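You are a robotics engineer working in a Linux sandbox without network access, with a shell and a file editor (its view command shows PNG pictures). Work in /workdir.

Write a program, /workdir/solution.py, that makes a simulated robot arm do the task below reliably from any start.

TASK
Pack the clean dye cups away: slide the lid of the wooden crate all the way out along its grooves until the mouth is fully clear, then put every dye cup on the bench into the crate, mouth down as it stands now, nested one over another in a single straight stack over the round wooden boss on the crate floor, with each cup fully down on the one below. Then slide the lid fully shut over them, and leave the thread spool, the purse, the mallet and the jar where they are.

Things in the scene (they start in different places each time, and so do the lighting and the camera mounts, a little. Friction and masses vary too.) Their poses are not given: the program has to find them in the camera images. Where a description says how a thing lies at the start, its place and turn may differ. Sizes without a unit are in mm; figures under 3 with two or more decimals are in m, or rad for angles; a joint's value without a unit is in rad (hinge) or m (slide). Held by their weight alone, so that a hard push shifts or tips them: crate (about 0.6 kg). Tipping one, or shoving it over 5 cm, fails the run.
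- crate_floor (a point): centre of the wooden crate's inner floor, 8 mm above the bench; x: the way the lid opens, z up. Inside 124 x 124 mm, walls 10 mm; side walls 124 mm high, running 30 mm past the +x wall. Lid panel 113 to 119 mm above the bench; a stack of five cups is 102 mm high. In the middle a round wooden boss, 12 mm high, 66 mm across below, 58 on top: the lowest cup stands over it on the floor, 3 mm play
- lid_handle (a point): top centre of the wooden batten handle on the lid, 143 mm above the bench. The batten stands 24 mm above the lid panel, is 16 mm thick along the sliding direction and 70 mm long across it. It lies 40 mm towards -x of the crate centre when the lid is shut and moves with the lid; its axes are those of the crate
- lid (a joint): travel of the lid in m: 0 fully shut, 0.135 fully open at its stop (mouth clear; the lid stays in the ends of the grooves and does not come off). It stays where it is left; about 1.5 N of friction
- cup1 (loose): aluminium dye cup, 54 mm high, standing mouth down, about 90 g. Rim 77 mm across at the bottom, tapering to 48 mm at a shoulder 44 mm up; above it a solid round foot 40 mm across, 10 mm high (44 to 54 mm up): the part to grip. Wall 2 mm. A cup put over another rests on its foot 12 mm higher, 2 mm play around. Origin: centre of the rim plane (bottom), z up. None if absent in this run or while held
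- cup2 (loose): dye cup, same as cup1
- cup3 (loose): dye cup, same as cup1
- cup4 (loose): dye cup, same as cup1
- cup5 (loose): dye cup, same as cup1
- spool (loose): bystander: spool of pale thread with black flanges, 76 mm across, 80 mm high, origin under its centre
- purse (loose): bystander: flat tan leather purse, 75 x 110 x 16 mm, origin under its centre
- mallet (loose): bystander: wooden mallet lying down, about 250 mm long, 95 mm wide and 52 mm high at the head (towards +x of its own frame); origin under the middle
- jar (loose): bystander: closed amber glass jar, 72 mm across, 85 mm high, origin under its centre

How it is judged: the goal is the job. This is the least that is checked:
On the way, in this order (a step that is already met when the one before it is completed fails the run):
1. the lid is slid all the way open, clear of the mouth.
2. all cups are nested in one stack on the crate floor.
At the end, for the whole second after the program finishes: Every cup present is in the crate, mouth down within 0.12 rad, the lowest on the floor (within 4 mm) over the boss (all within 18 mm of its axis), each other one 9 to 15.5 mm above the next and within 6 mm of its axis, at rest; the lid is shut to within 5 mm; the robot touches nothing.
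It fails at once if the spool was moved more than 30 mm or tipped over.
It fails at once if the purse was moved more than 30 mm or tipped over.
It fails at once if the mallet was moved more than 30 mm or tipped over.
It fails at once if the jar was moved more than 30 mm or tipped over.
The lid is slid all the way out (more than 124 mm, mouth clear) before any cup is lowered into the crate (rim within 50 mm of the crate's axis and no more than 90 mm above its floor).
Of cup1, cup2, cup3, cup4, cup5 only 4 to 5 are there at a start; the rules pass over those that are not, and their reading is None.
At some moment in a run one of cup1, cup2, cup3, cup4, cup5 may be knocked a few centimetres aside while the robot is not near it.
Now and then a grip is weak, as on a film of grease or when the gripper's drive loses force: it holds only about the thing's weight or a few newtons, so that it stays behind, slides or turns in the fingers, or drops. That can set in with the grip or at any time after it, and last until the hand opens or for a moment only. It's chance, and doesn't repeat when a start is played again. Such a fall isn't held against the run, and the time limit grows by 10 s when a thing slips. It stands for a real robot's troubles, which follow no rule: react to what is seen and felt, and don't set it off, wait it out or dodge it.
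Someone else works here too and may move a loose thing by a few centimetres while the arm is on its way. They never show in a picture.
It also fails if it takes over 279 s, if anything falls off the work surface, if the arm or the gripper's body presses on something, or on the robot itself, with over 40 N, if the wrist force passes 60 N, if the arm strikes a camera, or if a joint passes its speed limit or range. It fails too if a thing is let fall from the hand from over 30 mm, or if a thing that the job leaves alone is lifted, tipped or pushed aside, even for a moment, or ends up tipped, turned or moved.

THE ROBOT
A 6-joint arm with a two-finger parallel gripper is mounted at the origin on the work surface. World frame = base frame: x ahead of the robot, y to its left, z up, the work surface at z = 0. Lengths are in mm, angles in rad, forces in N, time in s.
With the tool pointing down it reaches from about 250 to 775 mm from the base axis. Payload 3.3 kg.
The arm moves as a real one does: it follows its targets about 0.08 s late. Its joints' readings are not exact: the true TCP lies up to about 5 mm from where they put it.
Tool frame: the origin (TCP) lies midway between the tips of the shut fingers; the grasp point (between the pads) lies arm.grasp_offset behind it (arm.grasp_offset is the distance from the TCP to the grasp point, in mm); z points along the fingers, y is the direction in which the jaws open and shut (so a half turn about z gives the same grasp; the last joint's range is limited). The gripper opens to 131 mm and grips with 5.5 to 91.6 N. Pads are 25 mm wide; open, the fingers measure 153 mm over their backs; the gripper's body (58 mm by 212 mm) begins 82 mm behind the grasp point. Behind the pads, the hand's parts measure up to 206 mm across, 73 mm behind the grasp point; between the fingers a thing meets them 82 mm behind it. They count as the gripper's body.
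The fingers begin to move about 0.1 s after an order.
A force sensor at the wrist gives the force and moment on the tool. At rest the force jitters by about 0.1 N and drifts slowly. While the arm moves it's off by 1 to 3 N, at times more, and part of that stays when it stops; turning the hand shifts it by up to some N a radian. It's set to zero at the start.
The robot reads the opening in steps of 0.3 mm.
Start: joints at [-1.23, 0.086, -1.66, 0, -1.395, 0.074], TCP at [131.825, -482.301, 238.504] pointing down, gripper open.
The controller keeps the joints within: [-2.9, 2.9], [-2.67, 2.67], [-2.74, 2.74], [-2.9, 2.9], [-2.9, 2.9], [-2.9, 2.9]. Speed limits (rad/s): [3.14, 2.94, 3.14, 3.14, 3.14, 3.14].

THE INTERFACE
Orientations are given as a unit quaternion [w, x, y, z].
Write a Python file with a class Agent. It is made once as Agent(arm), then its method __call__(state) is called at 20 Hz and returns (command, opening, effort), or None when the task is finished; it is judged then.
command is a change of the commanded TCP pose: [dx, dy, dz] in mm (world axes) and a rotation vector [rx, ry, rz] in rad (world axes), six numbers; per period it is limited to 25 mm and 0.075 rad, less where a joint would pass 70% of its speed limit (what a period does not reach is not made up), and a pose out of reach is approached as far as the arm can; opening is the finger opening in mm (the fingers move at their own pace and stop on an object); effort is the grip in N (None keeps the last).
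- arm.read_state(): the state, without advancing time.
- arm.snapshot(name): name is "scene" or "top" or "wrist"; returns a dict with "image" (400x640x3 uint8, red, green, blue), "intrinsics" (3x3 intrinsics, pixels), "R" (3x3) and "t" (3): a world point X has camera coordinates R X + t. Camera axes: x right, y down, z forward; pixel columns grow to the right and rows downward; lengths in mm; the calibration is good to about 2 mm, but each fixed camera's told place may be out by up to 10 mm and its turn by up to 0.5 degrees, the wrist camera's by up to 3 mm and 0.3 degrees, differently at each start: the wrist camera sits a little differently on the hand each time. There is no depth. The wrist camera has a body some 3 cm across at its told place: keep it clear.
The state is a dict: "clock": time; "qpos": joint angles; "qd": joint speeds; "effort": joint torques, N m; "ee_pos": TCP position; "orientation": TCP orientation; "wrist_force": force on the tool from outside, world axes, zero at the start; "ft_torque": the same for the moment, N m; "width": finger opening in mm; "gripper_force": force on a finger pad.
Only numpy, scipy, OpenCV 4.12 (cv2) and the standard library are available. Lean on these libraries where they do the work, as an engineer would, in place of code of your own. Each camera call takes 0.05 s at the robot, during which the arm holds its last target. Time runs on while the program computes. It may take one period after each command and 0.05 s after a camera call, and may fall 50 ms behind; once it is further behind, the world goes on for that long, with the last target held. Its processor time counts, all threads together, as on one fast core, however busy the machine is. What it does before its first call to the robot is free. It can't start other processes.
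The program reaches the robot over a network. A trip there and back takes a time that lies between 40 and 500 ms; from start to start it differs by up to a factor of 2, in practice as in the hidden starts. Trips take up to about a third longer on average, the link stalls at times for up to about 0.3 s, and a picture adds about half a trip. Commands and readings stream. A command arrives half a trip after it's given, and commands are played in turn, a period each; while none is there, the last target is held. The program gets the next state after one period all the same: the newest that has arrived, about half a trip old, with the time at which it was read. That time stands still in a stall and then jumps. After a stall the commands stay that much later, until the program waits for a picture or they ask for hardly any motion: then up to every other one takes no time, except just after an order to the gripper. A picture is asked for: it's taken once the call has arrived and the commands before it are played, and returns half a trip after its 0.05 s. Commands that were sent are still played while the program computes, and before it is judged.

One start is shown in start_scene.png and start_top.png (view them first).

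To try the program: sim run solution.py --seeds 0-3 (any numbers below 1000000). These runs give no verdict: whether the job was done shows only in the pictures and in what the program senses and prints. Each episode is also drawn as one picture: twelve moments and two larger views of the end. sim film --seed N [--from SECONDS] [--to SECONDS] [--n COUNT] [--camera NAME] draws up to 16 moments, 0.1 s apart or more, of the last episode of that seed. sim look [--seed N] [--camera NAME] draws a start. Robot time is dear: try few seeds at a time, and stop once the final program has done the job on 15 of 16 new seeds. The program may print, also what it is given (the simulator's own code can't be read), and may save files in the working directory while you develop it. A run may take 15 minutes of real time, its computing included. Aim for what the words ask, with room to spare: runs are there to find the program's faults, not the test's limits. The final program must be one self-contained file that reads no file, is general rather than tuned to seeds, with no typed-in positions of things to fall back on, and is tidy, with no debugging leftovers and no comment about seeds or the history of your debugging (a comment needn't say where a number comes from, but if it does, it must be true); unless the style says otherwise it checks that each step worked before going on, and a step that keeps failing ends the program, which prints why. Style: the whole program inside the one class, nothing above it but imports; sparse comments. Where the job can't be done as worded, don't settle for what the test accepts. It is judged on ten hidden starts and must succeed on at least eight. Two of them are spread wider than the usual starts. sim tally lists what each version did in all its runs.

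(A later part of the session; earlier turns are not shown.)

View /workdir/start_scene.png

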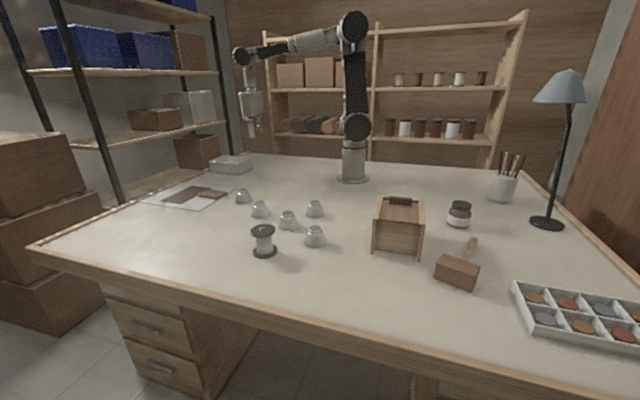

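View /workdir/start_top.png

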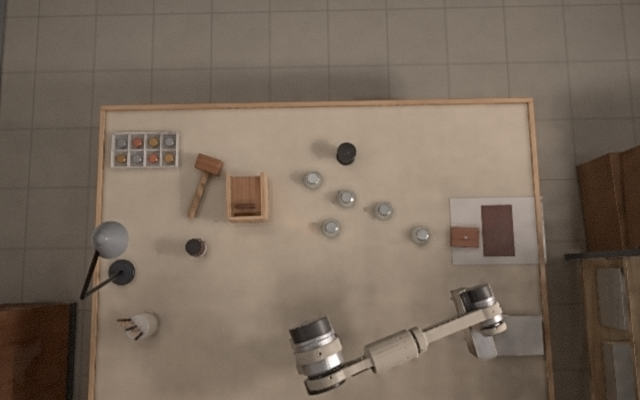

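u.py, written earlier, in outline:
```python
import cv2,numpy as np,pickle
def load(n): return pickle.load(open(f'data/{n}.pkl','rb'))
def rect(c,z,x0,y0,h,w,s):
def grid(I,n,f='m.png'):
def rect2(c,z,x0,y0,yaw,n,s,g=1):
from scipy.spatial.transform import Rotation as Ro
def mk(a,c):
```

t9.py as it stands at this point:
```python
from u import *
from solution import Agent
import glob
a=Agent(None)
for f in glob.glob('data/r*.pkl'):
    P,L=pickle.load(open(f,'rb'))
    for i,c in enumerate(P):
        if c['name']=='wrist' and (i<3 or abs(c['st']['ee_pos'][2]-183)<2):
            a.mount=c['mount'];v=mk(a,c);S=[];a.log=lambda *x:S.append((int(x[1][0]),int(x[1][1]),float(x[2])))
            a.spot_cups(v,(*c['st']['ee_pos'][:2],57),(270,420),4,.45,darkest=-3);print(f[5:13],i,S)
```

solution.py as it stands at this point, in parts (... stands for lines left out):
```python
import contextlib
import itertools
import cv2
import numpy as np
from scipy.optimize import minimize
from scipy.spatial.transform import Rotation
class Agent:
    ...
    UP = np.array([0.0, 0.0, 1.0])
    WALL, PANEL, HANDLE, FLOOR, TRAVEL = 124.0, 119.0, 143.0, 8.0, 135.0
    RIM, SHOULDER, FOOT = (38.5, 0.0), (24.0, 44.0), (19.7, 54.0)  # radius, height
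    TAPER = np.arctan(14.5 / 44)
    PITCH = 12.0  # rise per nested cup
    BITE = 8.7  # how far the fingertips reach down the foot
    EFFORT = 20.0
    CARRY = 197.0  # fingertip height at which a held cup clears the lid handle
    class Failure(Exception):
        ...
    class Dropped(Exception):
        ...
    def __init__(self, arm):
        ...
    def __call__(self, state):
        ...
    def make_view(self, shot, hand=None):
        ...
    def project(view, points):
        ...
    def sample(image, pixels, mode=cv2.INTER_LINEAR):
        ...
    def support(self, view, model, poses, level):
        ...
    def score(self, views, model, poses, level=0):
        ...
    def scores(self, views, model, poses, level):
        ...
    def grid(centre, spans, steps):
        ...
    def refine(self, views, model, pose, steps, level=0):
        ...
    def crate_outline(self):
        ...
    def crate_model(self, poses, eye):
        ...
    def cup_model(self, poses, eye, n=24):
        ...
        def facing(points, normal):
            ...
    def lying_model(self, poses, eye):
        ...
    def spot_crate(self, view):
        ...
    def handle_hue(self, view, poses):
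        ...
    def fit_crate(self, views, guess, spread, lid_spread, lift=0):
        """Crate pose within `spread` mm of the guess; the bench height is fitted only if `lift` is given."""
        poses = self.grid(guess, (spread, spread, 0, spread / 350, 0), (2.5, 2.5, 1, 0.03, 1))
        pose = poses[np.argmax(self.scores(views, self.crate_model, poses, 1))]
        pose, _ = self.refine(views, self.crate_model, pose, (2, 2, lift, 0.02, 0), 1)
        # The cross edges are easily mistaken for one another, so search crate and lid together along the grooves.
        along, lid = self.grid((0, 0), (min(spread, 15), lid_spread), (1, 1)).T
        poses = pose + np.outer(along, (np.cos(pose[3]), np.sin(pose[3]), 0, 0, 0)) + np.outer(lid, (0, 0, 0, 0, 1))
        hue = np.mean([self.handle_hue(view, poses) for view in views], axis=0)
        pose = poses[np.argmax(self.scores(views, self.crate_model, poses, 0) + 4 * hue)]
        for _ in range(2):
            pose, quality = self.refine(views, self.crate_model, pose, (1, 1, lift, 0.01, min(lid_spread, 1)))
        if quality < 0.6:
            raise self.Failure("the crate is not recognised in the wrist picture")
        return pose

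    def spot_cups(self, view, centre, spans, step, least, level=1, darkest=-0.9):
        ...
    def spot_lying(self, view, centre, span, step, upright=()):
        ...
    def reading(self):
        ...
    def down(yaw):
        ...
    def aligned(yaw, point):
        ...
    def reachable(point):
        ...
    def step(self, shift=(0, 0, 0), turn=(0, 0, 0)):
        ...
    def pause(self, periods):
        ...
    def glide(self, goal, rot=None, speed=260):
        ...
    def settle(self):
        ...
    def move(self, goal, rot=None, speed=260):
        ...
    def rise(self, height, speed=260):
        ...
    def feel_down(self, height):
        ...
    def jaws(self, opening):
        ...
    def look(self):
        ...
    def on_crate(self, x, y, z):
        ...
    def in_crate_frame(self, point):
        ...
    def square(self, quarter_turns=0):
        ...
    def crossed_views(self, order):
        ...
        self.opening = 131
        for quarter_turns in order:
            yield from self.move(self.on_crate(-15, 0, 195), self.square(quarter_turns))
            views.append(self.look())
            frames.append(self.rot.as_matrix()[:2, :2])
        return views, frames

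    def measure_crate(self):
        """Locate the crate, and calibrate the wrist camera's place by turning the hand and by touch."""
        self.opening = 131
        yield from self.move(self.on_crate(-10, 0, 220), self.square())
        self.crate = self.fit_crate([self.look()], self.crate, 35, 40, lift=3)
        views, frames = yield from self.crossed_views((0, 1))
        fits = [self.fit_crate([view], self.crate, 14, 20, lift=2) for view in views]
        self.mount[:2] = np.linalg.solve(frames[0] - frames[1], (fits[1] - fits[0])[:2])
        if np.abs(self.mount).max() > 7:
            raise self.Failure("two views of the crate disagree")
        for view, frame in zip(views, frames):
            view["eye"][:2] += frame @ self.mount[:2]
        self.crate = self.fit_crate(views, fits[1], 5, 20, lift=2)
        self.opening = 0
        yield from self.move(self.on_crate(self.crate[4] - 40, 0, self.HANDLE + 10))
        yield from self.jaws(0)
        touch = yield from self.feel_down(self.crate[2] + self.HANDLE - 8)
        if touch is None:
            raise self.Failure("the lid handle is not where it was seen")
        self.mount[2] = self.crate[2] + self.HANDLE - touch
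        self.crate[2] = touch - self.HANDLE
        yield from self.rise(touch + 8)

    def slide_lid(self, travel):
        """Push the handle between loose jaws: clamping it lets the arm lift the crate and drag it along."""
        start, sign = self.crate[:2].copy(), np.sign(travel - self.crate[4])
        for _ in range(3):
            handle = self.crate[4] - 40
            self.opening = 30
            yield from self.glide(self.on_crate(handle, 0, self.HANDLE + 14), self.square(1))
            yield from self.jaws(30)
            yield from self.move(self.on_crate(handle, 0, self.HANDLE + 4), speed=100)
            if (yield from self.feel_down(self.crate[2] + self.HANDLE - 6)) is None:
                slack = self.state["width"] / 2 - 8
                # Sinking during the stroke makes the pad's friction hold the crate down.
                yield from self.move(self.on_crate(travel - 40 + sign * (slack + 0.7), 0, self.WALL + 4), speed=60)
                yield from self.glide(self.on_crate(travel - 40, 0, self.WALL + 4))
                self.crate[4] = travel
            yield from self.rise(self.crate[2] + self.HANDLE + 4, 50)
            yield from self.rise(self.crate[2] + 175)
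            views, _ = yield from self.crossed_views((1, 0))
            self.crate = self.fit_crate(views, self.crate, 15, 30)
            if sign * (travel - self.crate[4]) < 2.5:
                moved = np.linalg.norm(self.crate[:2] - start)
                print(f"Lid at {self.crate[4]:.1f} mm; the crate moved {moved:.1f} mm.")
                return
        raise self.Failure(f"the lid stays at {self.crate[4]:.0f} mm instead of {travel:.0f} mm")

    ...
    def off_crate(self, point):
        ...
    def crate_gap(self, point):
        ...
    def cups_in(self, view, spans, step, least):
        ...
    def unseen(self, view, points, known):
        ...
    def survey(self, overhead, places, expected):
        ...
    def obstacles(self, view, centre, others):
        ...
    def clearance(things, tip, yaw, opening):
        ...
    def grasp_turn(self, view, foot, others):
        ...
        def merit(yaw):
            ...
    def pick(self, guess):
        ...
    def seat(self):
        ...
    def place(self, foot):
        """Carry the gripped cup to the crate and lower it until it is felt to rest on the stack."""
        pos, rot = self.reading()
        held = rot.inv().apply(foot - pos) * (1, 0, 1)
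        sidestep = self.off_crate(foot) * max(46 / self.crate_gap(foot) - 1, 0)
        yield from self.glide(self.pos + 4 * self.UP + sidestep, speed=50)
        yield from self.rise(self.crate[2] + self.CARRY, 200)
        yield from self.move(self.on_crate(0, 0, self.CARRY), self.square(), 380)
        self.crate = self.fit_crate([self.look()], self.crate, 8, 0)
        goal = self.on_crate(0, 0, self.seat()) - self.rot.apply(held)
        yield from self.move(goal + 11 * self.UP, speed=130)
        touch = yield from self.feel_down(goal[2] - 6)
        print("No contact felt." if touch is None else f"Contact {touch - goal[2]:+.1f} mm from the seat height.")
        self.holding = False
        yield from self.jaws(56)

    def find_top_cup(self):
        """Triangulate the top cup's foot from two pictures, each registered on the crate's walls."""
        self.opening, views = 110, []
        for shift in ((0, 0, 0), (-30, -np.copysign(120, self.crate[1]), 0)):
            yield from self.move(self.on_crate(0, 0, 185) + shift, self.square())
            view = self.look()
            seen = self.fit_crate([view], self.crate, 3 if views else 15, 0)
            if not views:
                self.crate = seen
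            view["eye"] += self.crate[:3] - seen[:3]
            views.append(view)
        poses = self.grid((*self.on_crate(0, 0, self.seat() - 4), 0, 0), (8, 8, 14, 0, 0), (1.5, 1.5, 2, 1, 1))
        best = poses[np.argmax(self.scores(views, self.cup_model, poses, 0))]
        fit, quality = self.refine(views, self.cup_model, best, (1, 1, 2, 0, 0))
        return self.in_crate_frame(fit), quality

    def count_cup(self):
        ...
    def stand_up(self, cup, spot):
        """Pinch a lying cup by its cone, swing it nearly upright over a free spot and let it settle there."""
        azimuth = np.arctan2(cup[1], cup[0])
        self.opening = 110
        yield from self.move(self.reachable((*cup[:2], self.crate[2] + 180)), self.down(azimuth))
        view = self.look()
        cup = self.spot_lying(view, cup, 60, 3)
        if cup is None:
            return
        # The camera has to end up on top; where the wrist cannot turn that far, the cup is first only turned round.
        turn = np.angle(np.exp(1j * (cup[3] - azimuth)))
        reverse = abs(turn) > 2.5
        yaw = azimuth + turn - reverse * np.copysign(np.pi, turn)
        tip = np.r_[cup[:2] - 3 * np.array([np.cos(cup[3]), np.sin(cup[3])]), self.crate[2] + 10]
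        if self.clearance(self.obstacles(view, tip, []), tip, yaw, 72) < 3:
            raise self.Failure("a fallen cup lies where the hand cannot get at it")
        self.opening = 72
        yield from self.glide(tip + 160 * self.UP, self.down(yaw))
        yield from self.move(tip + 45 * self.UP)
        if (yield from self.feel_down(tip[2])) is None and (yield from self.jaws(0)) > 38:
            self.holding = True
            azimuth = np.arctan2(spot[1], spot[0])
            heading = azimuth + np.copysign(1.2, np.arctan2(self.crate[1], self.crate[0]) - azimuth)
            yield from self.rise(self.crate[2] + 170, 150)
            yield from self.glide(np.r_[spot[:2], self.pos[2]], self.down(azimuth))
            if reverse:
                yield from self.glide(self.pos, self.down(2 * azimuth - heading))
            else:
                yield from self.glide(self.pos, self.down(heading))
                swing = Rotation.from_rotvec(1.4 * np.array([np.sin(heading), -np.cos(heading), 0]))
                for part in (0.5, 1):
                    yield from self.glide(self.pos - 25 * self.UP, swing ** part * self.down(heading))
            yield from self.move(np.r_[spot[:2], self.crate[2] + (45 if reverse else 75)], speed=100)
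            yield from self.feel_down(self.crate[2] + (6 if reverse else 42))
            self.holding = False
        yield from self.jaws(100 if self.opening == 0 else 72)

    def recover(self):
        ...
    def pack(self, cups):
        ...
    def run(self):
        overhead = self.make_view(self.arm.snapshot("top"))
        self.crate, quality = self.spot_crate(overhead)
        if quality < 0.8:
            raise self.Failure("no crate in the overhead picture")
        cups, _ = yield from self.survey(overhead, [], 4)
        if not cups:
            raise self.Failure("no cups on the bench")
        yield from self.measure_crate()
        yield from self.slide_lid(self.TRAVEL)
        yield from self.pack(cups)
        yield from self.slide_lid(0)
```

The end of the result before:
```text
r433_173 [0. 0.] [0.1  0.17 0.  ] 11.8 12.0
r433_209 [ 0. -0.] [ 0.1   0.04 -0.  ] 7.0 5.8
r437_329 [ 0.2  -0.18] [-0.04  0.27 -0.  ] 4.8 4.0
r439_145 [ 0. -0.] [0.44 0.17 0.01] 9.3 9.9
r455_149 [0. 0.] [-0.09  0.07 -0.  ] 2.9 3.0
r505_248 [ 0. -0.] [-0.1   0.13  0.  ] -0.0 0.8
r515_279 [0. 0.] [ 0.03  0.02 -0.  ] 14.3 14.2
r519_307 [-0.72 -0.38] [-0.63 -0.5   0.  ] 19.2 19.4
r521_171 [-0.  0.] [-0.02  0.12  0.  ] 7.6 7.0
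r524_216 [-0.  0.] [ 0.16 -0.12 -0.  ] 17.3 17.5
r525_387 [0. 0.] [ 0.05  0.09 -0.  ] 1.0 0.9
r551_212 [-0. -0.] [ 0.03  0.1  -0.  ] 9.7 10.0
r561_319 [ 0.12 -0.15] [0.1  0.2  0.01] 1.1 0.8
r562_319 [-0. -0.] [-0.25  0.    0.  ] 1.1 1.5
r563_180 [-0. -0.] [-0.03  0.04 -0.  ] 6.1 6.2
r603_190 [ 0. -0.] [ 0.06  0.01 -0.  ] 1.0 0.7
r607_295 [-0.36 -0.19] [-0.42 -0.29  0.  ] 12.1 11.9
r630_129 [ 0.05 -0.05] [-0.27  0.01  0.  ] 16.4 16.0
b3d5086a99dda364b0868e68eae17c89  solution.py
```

```bash
cd /workdir; sim run solution.py --seeds 200-203 > c1.txt; sim run solution.py --seeds 204-207 > c2.txt; grep -hvE "Contact|Cup . seen|drawn" c1.txt c2.txt
```

```text
seed 200: ran (111.05 s, 2.02 s of it while the program computed)
  peaks (forces smoothed over 0.04 s; joint_speed as a share of its limit): {'wrist_N': 19.91, 'joint_speed': 0.38}
  printed:
    Lid at 134.9 mm; the crate moved 0.8 mm.
    Lid at -0.0 mm; the crate moved 0.5 mm.
    Done: 4 cups packed, lid shut.
seed 201: ran (98.01 s, 1.83 s of it while the program computed)
  peaks (forces smoothed over 0.04 s; joint_speed as a share of its limit): {'wrist_N': 20.07, 'joint_speed': 0.38}; upsets: ['cup4 knocked at 9.0 s']
  printed:
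    Lid at 135.1 mm; the crate moved 0.4 mm.
    Lid at 0.2 mm; the crate moved 0.8 mm.
    Done: 4 cups packed, lid shut.
seed 202: ran (120.92 s, 1.8 s of it while the program computed)
  peaks (forces smoothed over 0.04 s; joint_speed as a share of its limit): {'wrist_N': 20.49, 'joint_speed': 0.38}; upsets: ['cup1 knocked at 28.2 s']
  printed:
    Lid at 135.5 mm; the crate moved 1.1 mm.
    Lid at -0.2 mm; the crate moved 1.0 mm.
    Done: 5 cups packed, lid shut.
seed 203: ran (108.27 s, 1.77 s of it while the program computed)
  peaks (forces smoothed over 0.04 s; joint_speed as a share of its limit): {'wrist_N': 22.71, 'joint_speed': 0.38}; upsets: ['cup5 knocked at 12.3 s', 'cup1 was moved 23 mm at 28.0 s']
  printed:
    Lid at 134.4 mm; the crate moved 0.1 mm.
    Lid at -0.5 mm; the crate moved 0.8 mm.
    Done: 4 cups packed, lid shut.
4 run
seed 204: ran (122.03 s, 1.98 s of it while the program computed)
  peaks (forces smoothed over 0.04 s; joint_speed as a share of its limit): {'wrist_N': 26.12, 'joint_speed': 0.38}; upsets: ['cup1 knocked at 20.0 s']
  printed:
    Lid at 134.9 mm; the crate moved 0.1 mm.
    Lid at -0.1 mm; the crate moved 1.0 mm.
    Done: 5 cups packed, lid shut.
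seed 205: ran (107.76 s, 1.87 s of it while the program computed)
  peaks (forces smoothed over 0.04 s; joint_speed as a share of its limit): {'wrist_N': 18.92, 'joint_speed': 0.38}; upsets: ['cup1 knocked at 11.3 s', 'cup1 was moved 21 mm at 28.7 s']
  printed:
    Lid at 135.0 mm; the crate moved 0.6 mm.
    Lid at -0.5 mm; the crate moved 0.4 mm.
    Done: 4 cups packed, lid shut.
seed 206: ran (112.76 s, 1.91 s of it while the program computed)
  peaks (forces smoothed over 0.04 s; joint_speed as a share of its limit): {'wrist_N': 20.9, 'joint_speed': 0.38}; upsets: ['crate was moved 22 mm at 8.8 s', 'cup4 knocked at 50.2 s']
  printed:
    Lid at 135.2 mm; the crate moved 16.5 mm.
    Lid at -0.7 mm; the crate moved 0.3 mm.
    Done: 4 cups packed, lid shut.
seed 207: ran (115.05 s, 2.01 s of it while the program computed)
  peaks (forces smoothed over 0.04 s; joint_speed as a share of its limit): {'wrist_N': 17.87, 'joint_speed': 0.38}; upsets: ['cup1 was moved 16 mm at 27.5 s', 'cup3 knocked at 38.6 s']
  printed:
    Lid at 136.1 mm; the crate moved 1.1 mm.
    Lid at -0.4 mm; the crate moved 0.4 mm.
    Done: 4 cups packed, lid shut.
4 run
```

```bash
cd /workdir; sim film --seed 206 --from 7.6 --to 10.6 --n 16 --camera wrist | cut -d' ' -f2 | xargs -I{} cp {} m2.png; sed -n '/seed 206: /,/Done/p' c2.txt
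```

View /workdir/m2.png

```text
seed 206: ran (112.76 s, 1.91 s of it while the program computed)
  peaks (forces smoothed over 0.04 s; joint_speed as a share of its limit): {'wrist_N': 20.9, 'joint_speed': 0.38}; upsets: ['crate was moved 22 mm at 8.8 s', 'cup4 knocked at 50.2 s']
  printed:
    Lid at 135.2 mm; the crate moved 16.5 mm.
    Contact +0.2 mm from the seat height.
    Cup 1 seen -2.7 mm from its seat, 1.6 mm off the axis.
    Contact -1.8 mm from the seat height.
    Cup 2 seen -1.2 mm from its seat, 0.5 mm off the axis.
    Contact -0.6 mm from the seat height.
    Cup 3 seen -1.0 mm from its seat, 1.7 mm off the axis.
    Contact -0.5 mm from the seat height.
    Cup 4 seen -1.3 mm from its seat, 0.6 mm off the axis.
    Lid at -0.7 mm; the crate moved 0.3 mm.
    Done: 4 cups packed, lid shut.
```

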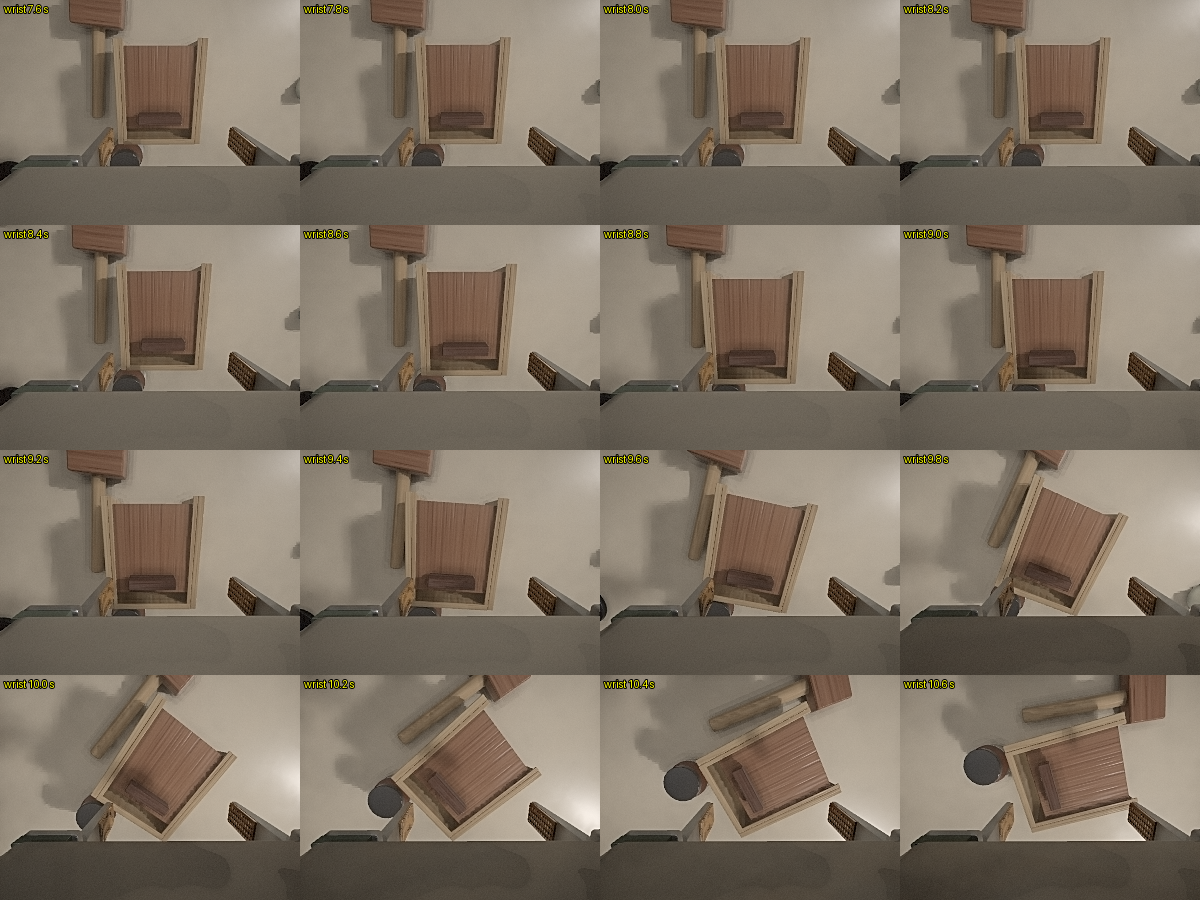

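```bash
cd /workdir; python3 - <<'E'
s=open('solution.py').read()
def rep(a,b):
    global s
    assert s.count(a)==1,(a,s.count(a)); s=s.replace(a,b)
rep('spread / 350','spread / 280')
a=s.index('    def measure_crate');b=s.index('    def slide_lid')
s=s[:a]+'''    def hover(self, x, height, quarter_turns=0):
        """Move over the crate, following it until a picture shows it where it was expected."""
        for _ in range(4):
            yield from self.move(self.on_crate(x, 0, height), self.square(quarter_turns), 380)
            view, before = self.look(), self.crate
            self.crate = self.fit_crate([view], before, self.STRAY, 0)
            if np.linalg.norm((self.crate - before)[:2]) < 5 and abs(self.crate[3] - before[3]) < 0.05:
                return view
        raise self.Failure("the crate does not stay in one place")

    def calibrate(self):
        """Locate the crate, and find the wrist camera's true place by turning the hand and by touch."""
        for _ in range(4):
            self.opening, self.mount = 131, np.zeros(3)
            yield from self.move(self.on_crate(-10, 0, 210), self.square(1))
            self.crate = self.fit_crate([self.look()], self.crate, self.STRAY, 40, lift=3)
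            views, frames = yield from self.crossed_views((1, 0, 1))
            fits = [self.fit_crate([view], self.crate, self.STRAY, 20, lift=2) for view in views]
            self.crate = fits[2]
            self.mount[:2] = np.linalg.solve(frames[1] - frames[2], (fits[2] - fits[1])[:2])
            if np.linalg.norm((fits[2] - fits[0])[:2]) > 2.5 or np.abs(self.mount).max() > 7:
                continue
            for view, frame in zip(views, frames):
                view["eye"][:2] += frame @ self.mount[:2]
            self.crate = self.fit_crate(views[1:], self.crate, 5, 20, lift=2)
            self.opening = 0
            yield from self.move(self.on_crate(self.crate[4] - 40, 0, self.HANDLE + 10))
            yield from self.jaws(0)
            touch = yield from self.feel_down(self.crate[2] + self.HANDLE - 8)
            yield from self.rise(self.crate[2] + self.HANDLE + 15, 100)
            if touch is not None:
                self.mount[2] = self.crate[2] + self.HANDLE - touch
                self.crate[2] = touch - self.HANDLE
                return
        raise self.Failure("pictures and touch keep disagreeing about the crate")

'''+s[b:]
rep('self.measure_crate()','self.calibrate()')
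rep('''            self.opening = 30
            yield from self.glide(self.on_crate(handle, 0, self.HANDLE + 14), self.square(1))
''','''            self.opening = 30
            yield from self.hover(handle, 185, 1)
''')
rep('self.fit_crate(views, self.crate, 15, 30)','self.fit_crate(views, self.crate, self.STRAY, 30)')
rep('''        yield from self.move(self.on_crate(0, 0, self.CARRY), self.square(), 380)
        self.crate = self.fit_crate([self.look()], self.crate, 8, 0)
''','''        yield from self.hover(0, self.CARRY)
''')
a=s.index('        self.opening, views = 110, []');b=s.index('        poses = self.grid((*self.on_crate(0, 0, self.seat() - 4)')
s=s[:a]+'''        self.opening = 110
        above = yield from self.hover(0, 185)
        yield from self.move(self.pos + (-30, -np.copysign(120, self.crate[1]), 0))
        aside = self.look()
        aside["eye"] += (self.crate - self.fit_crate([aside], self.crate, 3, 0))[:3]
        views = [above, aside]
'''+s[b:]
rep('''    EFFORT =''','''    STRAY = 45.0  # how far from its last known place the crate is searched for
    EFFORT =''')
open('solution.py','w').write(s)
E
cat > t18.py <<'E'
from u import *
import glob,time
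from solution import Agent
a=Agent(None);rng=np.random.default_rng(0);n=bad=0;t=time.time()
for f in sorted(glob.glob('data/r*.pkl')):
    P,L=pickle.load(open(f,'rb'))
    for i,c in enumerate(P):
        p=c['st']['ee_pos'];g=c['crate']
        if c['name']!='wrist' or not np.any(c['mount']) or np.hypot(*(p-g[:3])[:2])>20 or not 175<p[2]<210 or i%2: continue
        a.mount=c['mount'];v=mk(a,c);ref=a.fit_crate([v],g,4,0)
        r=a.fit_crate([v],g+np.r_[rng.uniform(-32,32,2),0,rng.uniform(-.12,.12),0],45,0);n+=1
        if np.hypot(*(r-ref)[:2])>1.2: bad+=1;print(f,i,round(c['st']['width']),p[2].round(),r-ref,g[4].round())
print(n,bad,(time.time()-t)/n)
E
python3 t18.py
```

```text
65 0 0.3356228204873892
```

```bash
cd /workdir; md5sum solution.py; sim run solution.py --seeds 206 > e1.txt & sim run solution.py --seeds 115 > e2.txt; wait; grep -hv drawn e1.txt e2.txt
```

```text
40881683b96d9fb430b1d31e3b291d80  solution.py
seed 206: ran (129.02 s, 7.17 s of it while the program computed)
  peaks (forces smoothed over 0.04 s; joint_speed as a share of its limit): {'wrist_N': 17.93, 'joint_speed': 0.38}; upsets: ['crate was moved 22 mm at 9.4 s', 'cup4 knocked at 55.1 s']
  printed:
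    Lid at 135.5 mm; the crate moved 0.5 mm.
    Contact +0.2 mm from the seat height.
    Cup 1 seen -2.3 mm from its seat, 0.1 mm off the axis.
    Contact -0.1 mm from the seat height.
    Cup 2 seen -0.7 mm from its seat, 0.7 mm off the axis.
    Contact -0.6 mm from the seat height.
    Cup 3 seen -0.5 mm from its seat, 0.1 mm off the axis.
    Contact -0.5 mm from the seat height.
    Cup 4 seen -1.0 mm from its seat, 1.4 mm off the axis.
    Lid at -0.5 mm; the crate moved 0.3 mm.
    Done: 4 cups packed, lid shut.
1 run
seed 115: ran (113.09 s, 6.31 s of it while the program computed)
  peaks (forces smoothed over 0.04 s; joint_speed as a share of its limit): {'wrist_N': 18.49, 'joint_speed': 0.38}; upsets: ['cup1 knocked at 28.6 s']
  printed:
    Lid at 134.5 mm; the crate moved 0.5 mm.
    Contact -0.2 mm from the seat height.
    Cup 1 seen -3.0 mm from its seat, 1.0 mm off the axis.
    Contact -1.8 mm from the seat height.
    Cup 2 seen -1.5 mm from its seat, 3.3 mm off the axis.
    Contact +0.0 mm from the seat height.
    Cup 3 seen -0.7 mm from its seat, 1.9 mm off the axis.
    Contact -0.5 mm from the seat height.
    Cup 4 seen +0.4 mm from its seat, 2.1 mm off the axis.
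    Lid at -0.0 mm; the crate moved 0.4 mm.
    Done: 4 cups packed, lid shut.
1 run
```

```bash
cd /workdir; for r in 300-303 304-307 308-311 312-315; do sim run solution.py --seeds $r > f$r.txt; done; grep -hvE "Contact|Cup . seen|drawn| run$|printed" f3*.txt | sed 's/(forces smoothed.*limit)//'; grep -h Contact f3*.txt | awk '{print $2}' | sort -g | tr '\n' ' '; echo; grep -h "Cup . seen" f3*.txt | awk '{print $4}' | sort -g | sed -n '1,2p;$p'; grep -h "Cup . seen" f3*.txt | awk '{print $9}' | sort -g | tail -3; grep -h "No contact" f3*.txt
```

```text
seed 300: ran (127.88 s, 8.02 s of it while the program computed)
  peaks : {'wrist_N': 20.3, 'joint_speed': 0.38}; upsets: ['cup1 was moved 15 mm at 48.4 s']
    Lid at 136.1 mm; the crate moved 0.2 mm.
    Lid at -0.1 mm; the crate moved 0.9 mm.
    Done: 5 cups packed, lid shut.
seed 301: ran (113.03 s, 5.9 s of it while the program computed)
  peaks : {'wrist_N': 28.68, 'joint_speed': 0.38}; upsets: ['cup1 was moved 23 mm at 30.6 s']
    Lid at 135.7 mm; the crate moved 0.3 mm.
    Lid at 0.0 mm; the crate moved 0.9 mm.
    Done: 4 cups packed, lid shut.
seed 302: ran (128.87 s, 7.42 s of it while the program computed)
  peaks : {'wrist_N': 24.76, 'joint_speed': 0.38}; upsets: ['cup1 was moved 35 mm at 50.3 s']
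    Lid at 134.6 mm; the crate moved 0.3 mm.
    Lid at -0.6 mm; the crate moved 0.2 mm.
    Done: 5 cups packed, lid shut.
seed 303: ran (134.73 s, 7.13 s of it while the program computed)
  peaks : {'wrist_N': 22.57, 'joint_speed': 0.38}; upsets: ['cup4 knocked at 46.2 s']
    Lid at 135.2 mm; the crate moved 0.2 mm.
    Lid at -0.2 mm; the crate moved 1.2 mm.
    Done: 5 cups packed, lid shut.
seed 304: ran (134.95 s, 6.72 s of it while the program computed)
  peaks : {'wrist_N': 19.93, 'joint_speed': 0.38}
    Lid at 134.9 mm; the crate moved 0.3 mm.
    Lid at -0.5 mm; the crate moved 0.9 mm.
    Done: 5 cups packed, lid shut.
seed 305: ran (132.08 s, 7.42 s of it while the program computed)
  peaks : {'wrist_N': 16.88, 'joint_speed': 0.38}; upsets: ['cup2 knocked at 15.2 s', 'cup1 was moved 32 mm at 66.2 s']
    Lid at 136.5 mm; the crate moved 1.2 mm.
    Lid at -0.1 mm; the crate moved 2.1 mm.
    Done: 5 cups packed, lid shut.
seed 306: ran (108.45 s, 6.68 s of it while the program computed)
  peaks : {'wrist_N': 28.0, 'joint_speed': 0.38}; upsets: ['cup1 was moved 31 mm at 29.9 s']
    Lid at 135.7 mm; the crate moved 0.2 mm.
    Lid at -0.5 mm; the crate moved 1.2 mm.
    Done: 4 cups packed, lid shut.
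seed 307: ran (133.72 s, 8.13 s of it while the program computed)
  peaks : {'wrist_N': 17.5, 'joint_speed': 0.38}
    Lid at 134.8 mm; the crate moved 1.2 mm.
    Lid at -0.1 mm; the crate moved 1.0 mm.
    Done: 5 cups packed, lid shut.
seed 308: ran (116.34 s, 7.84 s of it while the program computed)
  peaks : {'wrist_N': 21.6, 'joint_speed': 0.38}; upsets: ['crate was moved 21 mm at 6.1 s', 'cup3 knocked at 41.1 s']
    Lid at 134.2 mm; the crate moved 0.7 mm.
    Lid at -0.0 mm; the crate moved 0.2 mm.
    Done: 4 cups packed, lid shut.
seed 309: ran (133.19 s, 8.21 s of it while the program computed)
  peaks : {'wrist_N': 22.9, 'joint_speed': 0.38}; upsets: ['cup1 knocked at 32.3 s']
    Lid at 135.1 mm; the crate moved 0.1 mm.
    Lid at -0.7 mm; the crate moved 1.1 mm.
    Done: 5 cups packed, lid shut.
seed 310: ran (120.2 s, 6.62 s of it while the program computed)
  peaks : {'wrist_N': 21.36, 'joint_speed': 0.38}
    Lid at 136.5 mm; the crate moved 0.4 mm.
    Lid at -0.1 mm; the crate moved 1.6 mm.
    Done: 4 cups packed, lid shut.
seed 311: ran (121.52 s, 8.03 s of it while the program computed)
  peaks : {'wrist_N': 24.79, 'joint_speed': 0.38}; upsets: ['cup2 knocked at 29.3 s']
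    Lid at 134.2 mm; the crate moved 0.7 mm.
    Lid at -0.6 mm; the crate moved 0.9 mm.
    Done: 4 cups packed, lid shut.
seed 312: ran (135.95 s, 7.16 s of it while the program computed)
  peaks : {'wrist_N': 14.27, 'joint_speed': 0.38}; upsets: ['cup2 knocked at 17.3 s', 'cup1 was moved 31 mm at 34.6 s']
    Lid at 136.6 mm; the crate moved 0.4 mm.
    Lid at 0.1 mm; the crate moved 0.9 mm.
    Done: 5 cups packed, lid shut.
seed 313: ran (117.22 s, 6.77 s of it while the program computed)
  peaks : {'wrist_N': 22.16, 'joint_speed': 0.38}; upsets: ['cup1 was moved 16 mm at 32.9 s', 'cup5 knocked at 44.2 s']
    Lid at 134.8 mm; the crate moved 0.3 mm.
    Lid at -0.8 mm; the crate moved 0.7 mm.
    Done: 4 cups packed, lid shut.
seed 314: ran (126.52 s, 6.87 s of it while the program computed)
  peaks : {'wrist_N': 16.97, 'joint_speed': 0.47}; upsets: ['cup3 knocked at 30.4 s', 'cup1 was moved 18 mm at 37.1 s']
    Lid at 134.4 mm; the crate moved 0.2 mm.
    Lid at -0.5 mm; the crate moved 0.5 mm.
    Done: 4 cups packed, lid shut.
seed 315: ran (130.02 s, 7.09 s of it while the program computed)
  peaks : {'wrist_N': 23.99, 'joint_speed': 0.38}; upsets: ['cup3 knocked at 48.7 s']
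    Lid at 135.2 mm; the crate moved 0.3 mm.
    Lid at -0.3 mm; the crate moved 0.2 mm.
    Done: 5 cups packed, lid shut.
-1.9 -1.9 -1.8 -1.8 -1.7 -1.7 -1.7 -1.7 -1.0 -1.0 -1.0 -0.8 -0.8 -0.7 -0.7 -0.7 -0.7 -0.6 -0.6 -0.5 -0.5 -0.5 -0.5 -0.5 -0.4 -0.4 -0.4 -0.4 -0.4 -0.4 -0.4 -0.3 -0.3 -0.3 -0.3 -0.3 -0.3 -0.2 -0.2 -0.2 -0.2 -0.2 -0.2 -0.1 -0.1 -0.1 -0.1 +0.0 +0.0 +0.0 -0.0 -0.0 -0.0 -0.0 -0.0 +0.1 +0.1 +0.1 +0.1 +0.1 +0.2 +0.2 +0.2 +0.2 +0.2 +0.3 +0.3 +0.5 +0.5 +0.6 +2.5 +3.7 +3.9 
-4.5
-4.4
+1.6
1.9
2.2
2.4
```

```bash
cd /workdir; for s in $(seq 300 315); do cp $(sim look --seed $s --camera top | cut -d' ' -f2) data/start_$s.png; done; python3 -c "
import cv2,glob,numpy as np
I=[]
for s in range(300,316):
    e=cv2.imread(glob.glob(f'pics/film_*_{s}.png')[0])[675:,600:];a=cv2.imread(f'data/start_{s}.png')
    a=cv2.resize(a,(720,450))[:,60:660]
    p=np.hstack([a[110:330,50:550],e[110:330,50:550]]);cv2.putText(p,str(s),(5,215),0,.7,(0,255,255),2);I.append(p)
cv2.imwrite('m.png',np.vstack([np.hstack(I[i:i+2]) for i in range(0,16,2)]))"; sim tally | tail -25; grep -n "#" solution.py; python3 -m pyflakes solution.py; awk 'length>122{print FILENAME": "FNR}' solution.py; md5sum solution.py
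```

View /workdir/m.png

```text
versions 1-4: 7 runs
version 5, dev.py: 4 runs, on seeds 0-3; peak wrist force 22 N, highest fall 0 mm, largest shift of a thing to be left alone 0 mm
version 6, dev.py: 6 runs, on seeds 3-5,7-9; peak wrist force 29 N, highest fall 0 mm, largest shift of a thing to be left alone 0 mm
version 7, dev.py: 1 runs, on seeds 10; peak wrist force 21 N, highest fall 56 mm, largest shift of a thing to be left alone 0 mm
version 8, dev11.py: 1 runs, on seeds 11; peak wrist force 17 N, highest fall 116 mm, largest shift of a thing to be left alone 0 mm
version 9, dev12.py: 1 runs, on seeds 12; peak wrist force 27 N, highest fall 128 mm, largest shift of a thing to be left alone 0 mm
version 10, dev13.py: 1 runs, on seeds 13; peak wrist force 19 N, highest fall 17 mm, largest shift of a thing to be left alone 0 mm
version 11, devd.py: 1 runs, on seeds 10; peak wrist force 18 N, highest fall 90 mm, largest shift of a thing to be left alone 0 mm
version 12, devd.py: 1 runs, on seeds 10; peak wrist force 18 N, highest fall 114 mm, largest shift of a thing to be left alone 0 mm
version 13, solution.py: 16 runs, on seeds 100-115; peak wrist force 61 N, highest fall 0 mm, largest shift of a thing to be left alone 1 mm
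version 14, dev.py: 3 runs, on seeds 104,107,115; peak wrist force 32 N, highest fall 10 mm, largest shift of a thing to be left alone 0 mm
version 15, solution.py: 8 runs, on seeds 200-207; peak wrist force 26 N, highest fall 0 mm, largest shift of a thing to be left alone 0 mm
version 16, solution.py as it stands: 18 runs, on seeds 115,206,300-315; peak wrist force 29 N, highest fall 0 mm, largest shift of a thing to be left alone 0 mm
15:    RIM, SHOULDER, FOOT = (38.5, 0.0), (24.0, 44.0), (19.7, 54.0)  # radius, height
17:    PITCH = 12.0  # rise per nested cup
18:    BITE = 8.7  # how far the fingertips reach down the foot
19:    STRAY = 45.0  # how far from its last known place the crate is searched for
21:    CARRY = 197.0  # fingertip height at which a held cup clears the lid handle
33:        self.mount = np.zeros(3)  # measured error of the wrist camera's place, tool frame
52:    # ---------------------------------------------------------------- vision
216:        # The cross edges are easily mistaken for one another, so search crate and lid together along the grooves.
256:        # The cone mirrors its surroundings, so look for bare grey metal at the mouth.
271:    # ---------------------------------------------------------------- motion
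369:    # ---------------------------------------------------------------- crate and lid
437:                # Sinking during the stroke makes the pad's friction hold the crate down.
451:    # ---------------------------------------------------------------- cups
630:        # The camera has to end up on top; where the wrist cannot turn that far, the cup is first only turned round.
solution.py: 268
40881683b96d9fb430b1d31e3b291d80  solution.py
```

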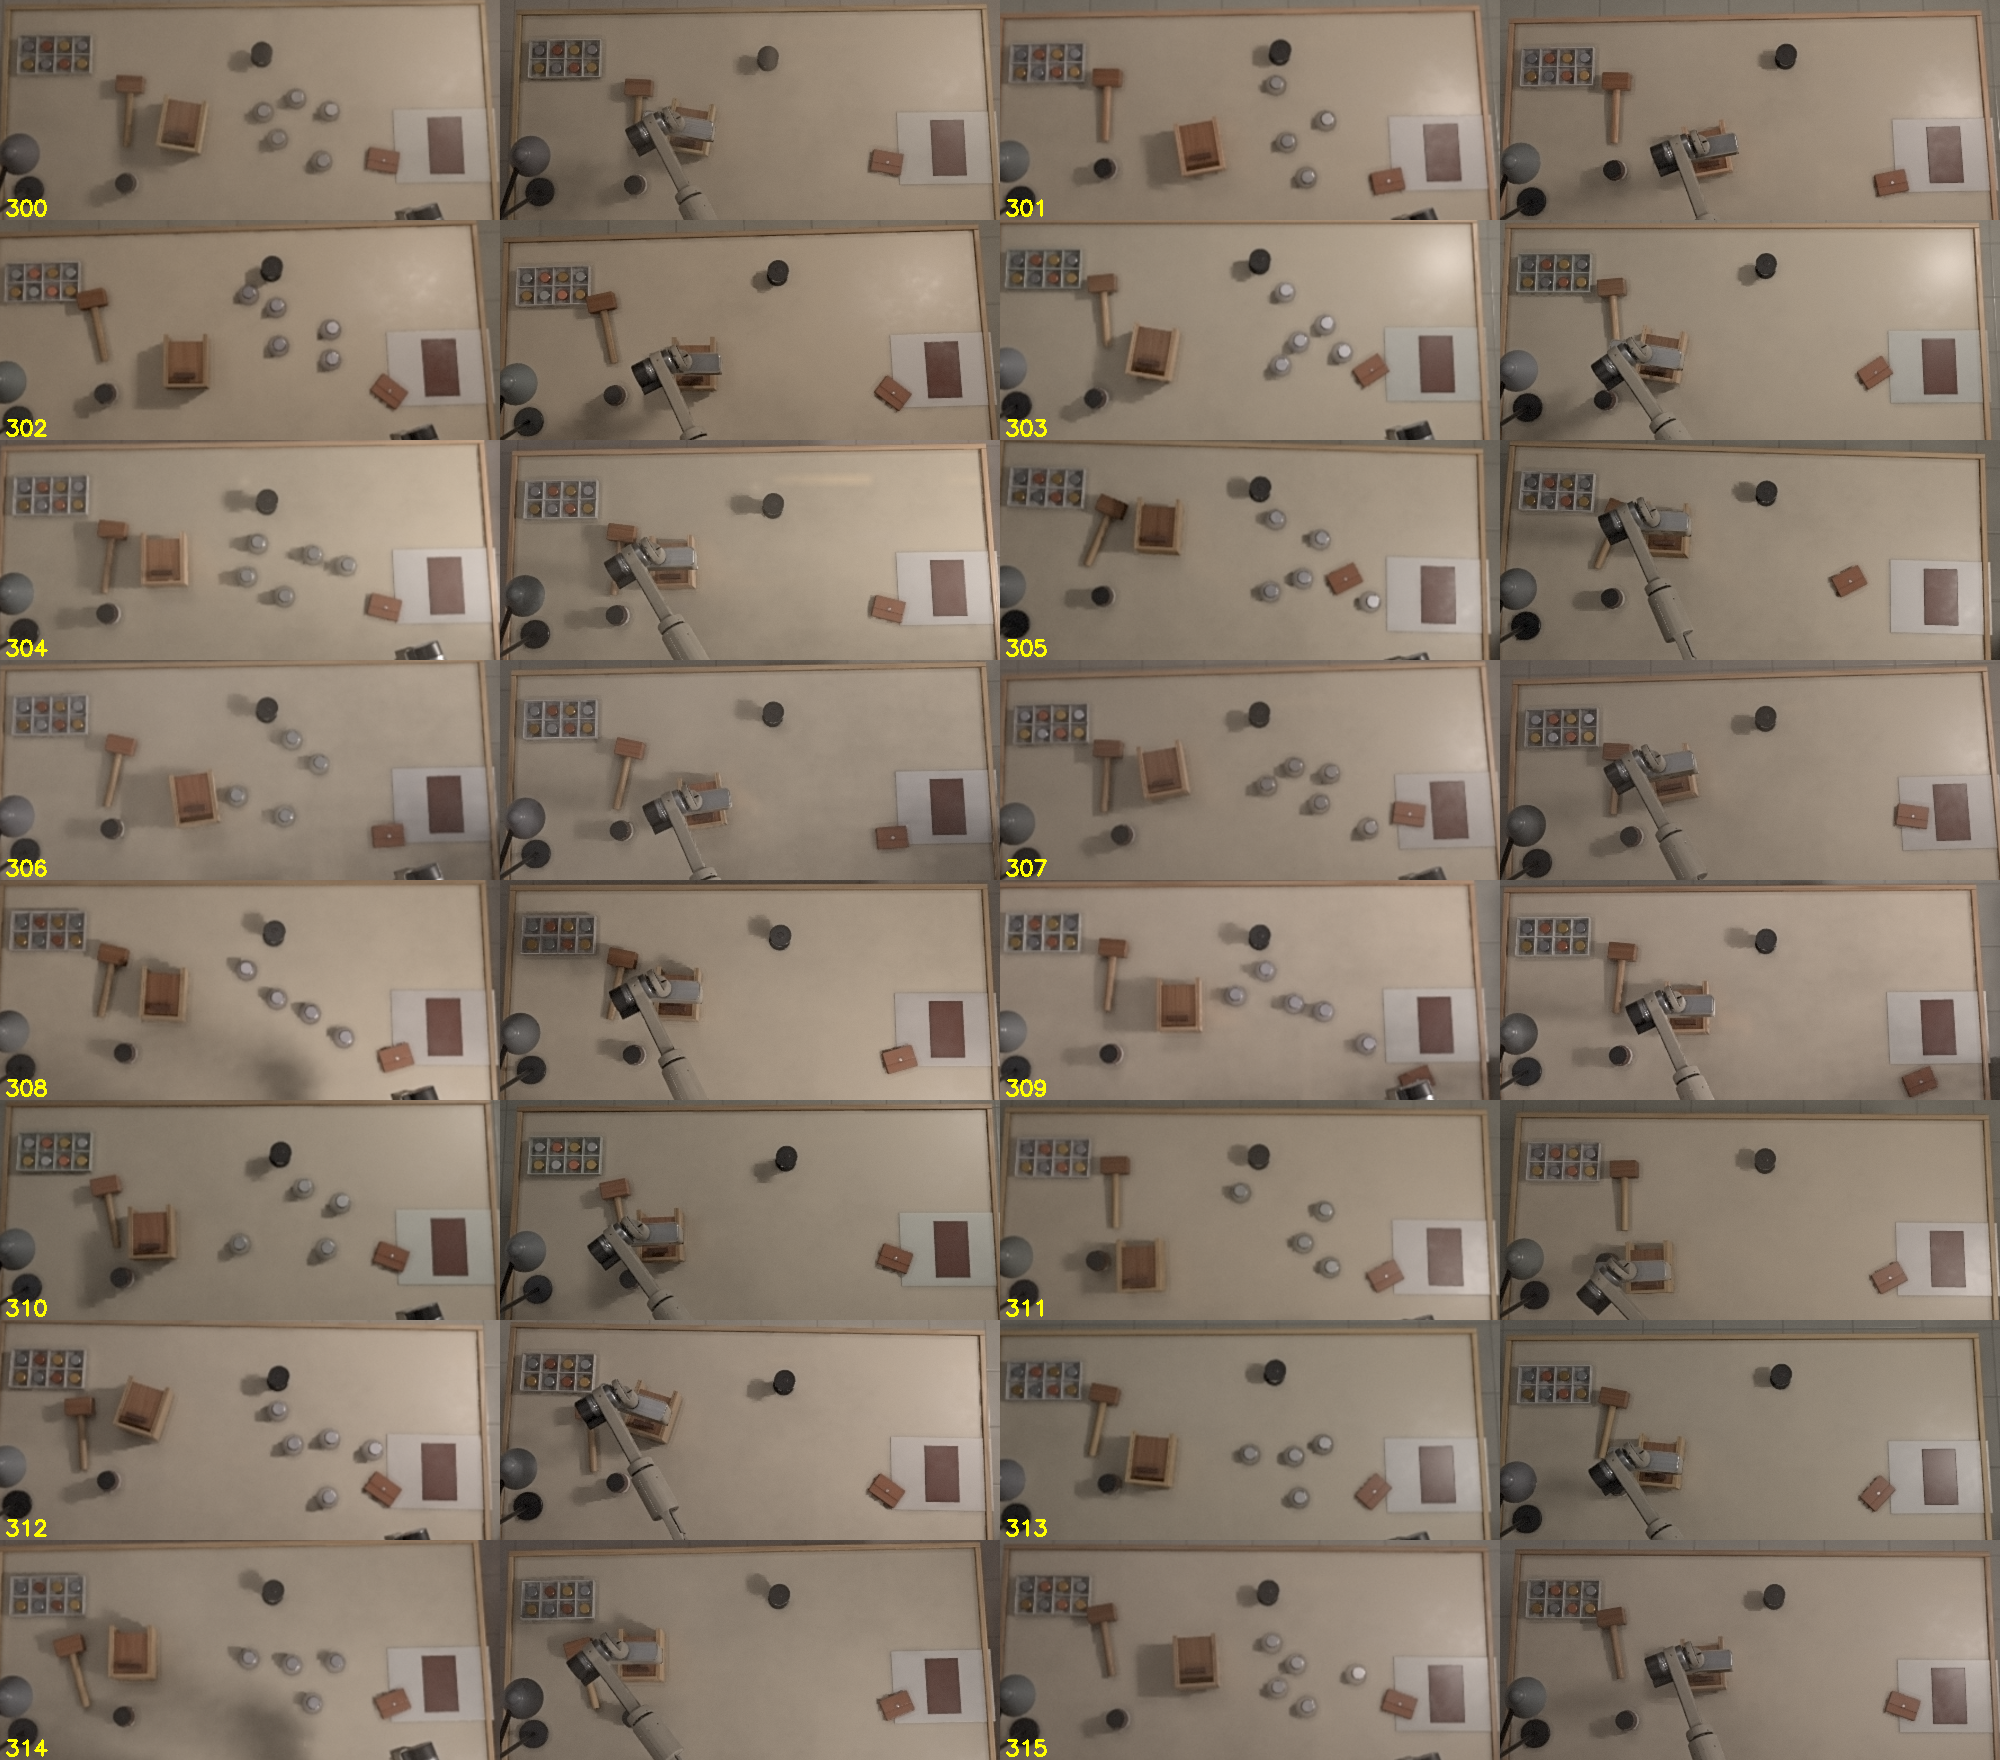

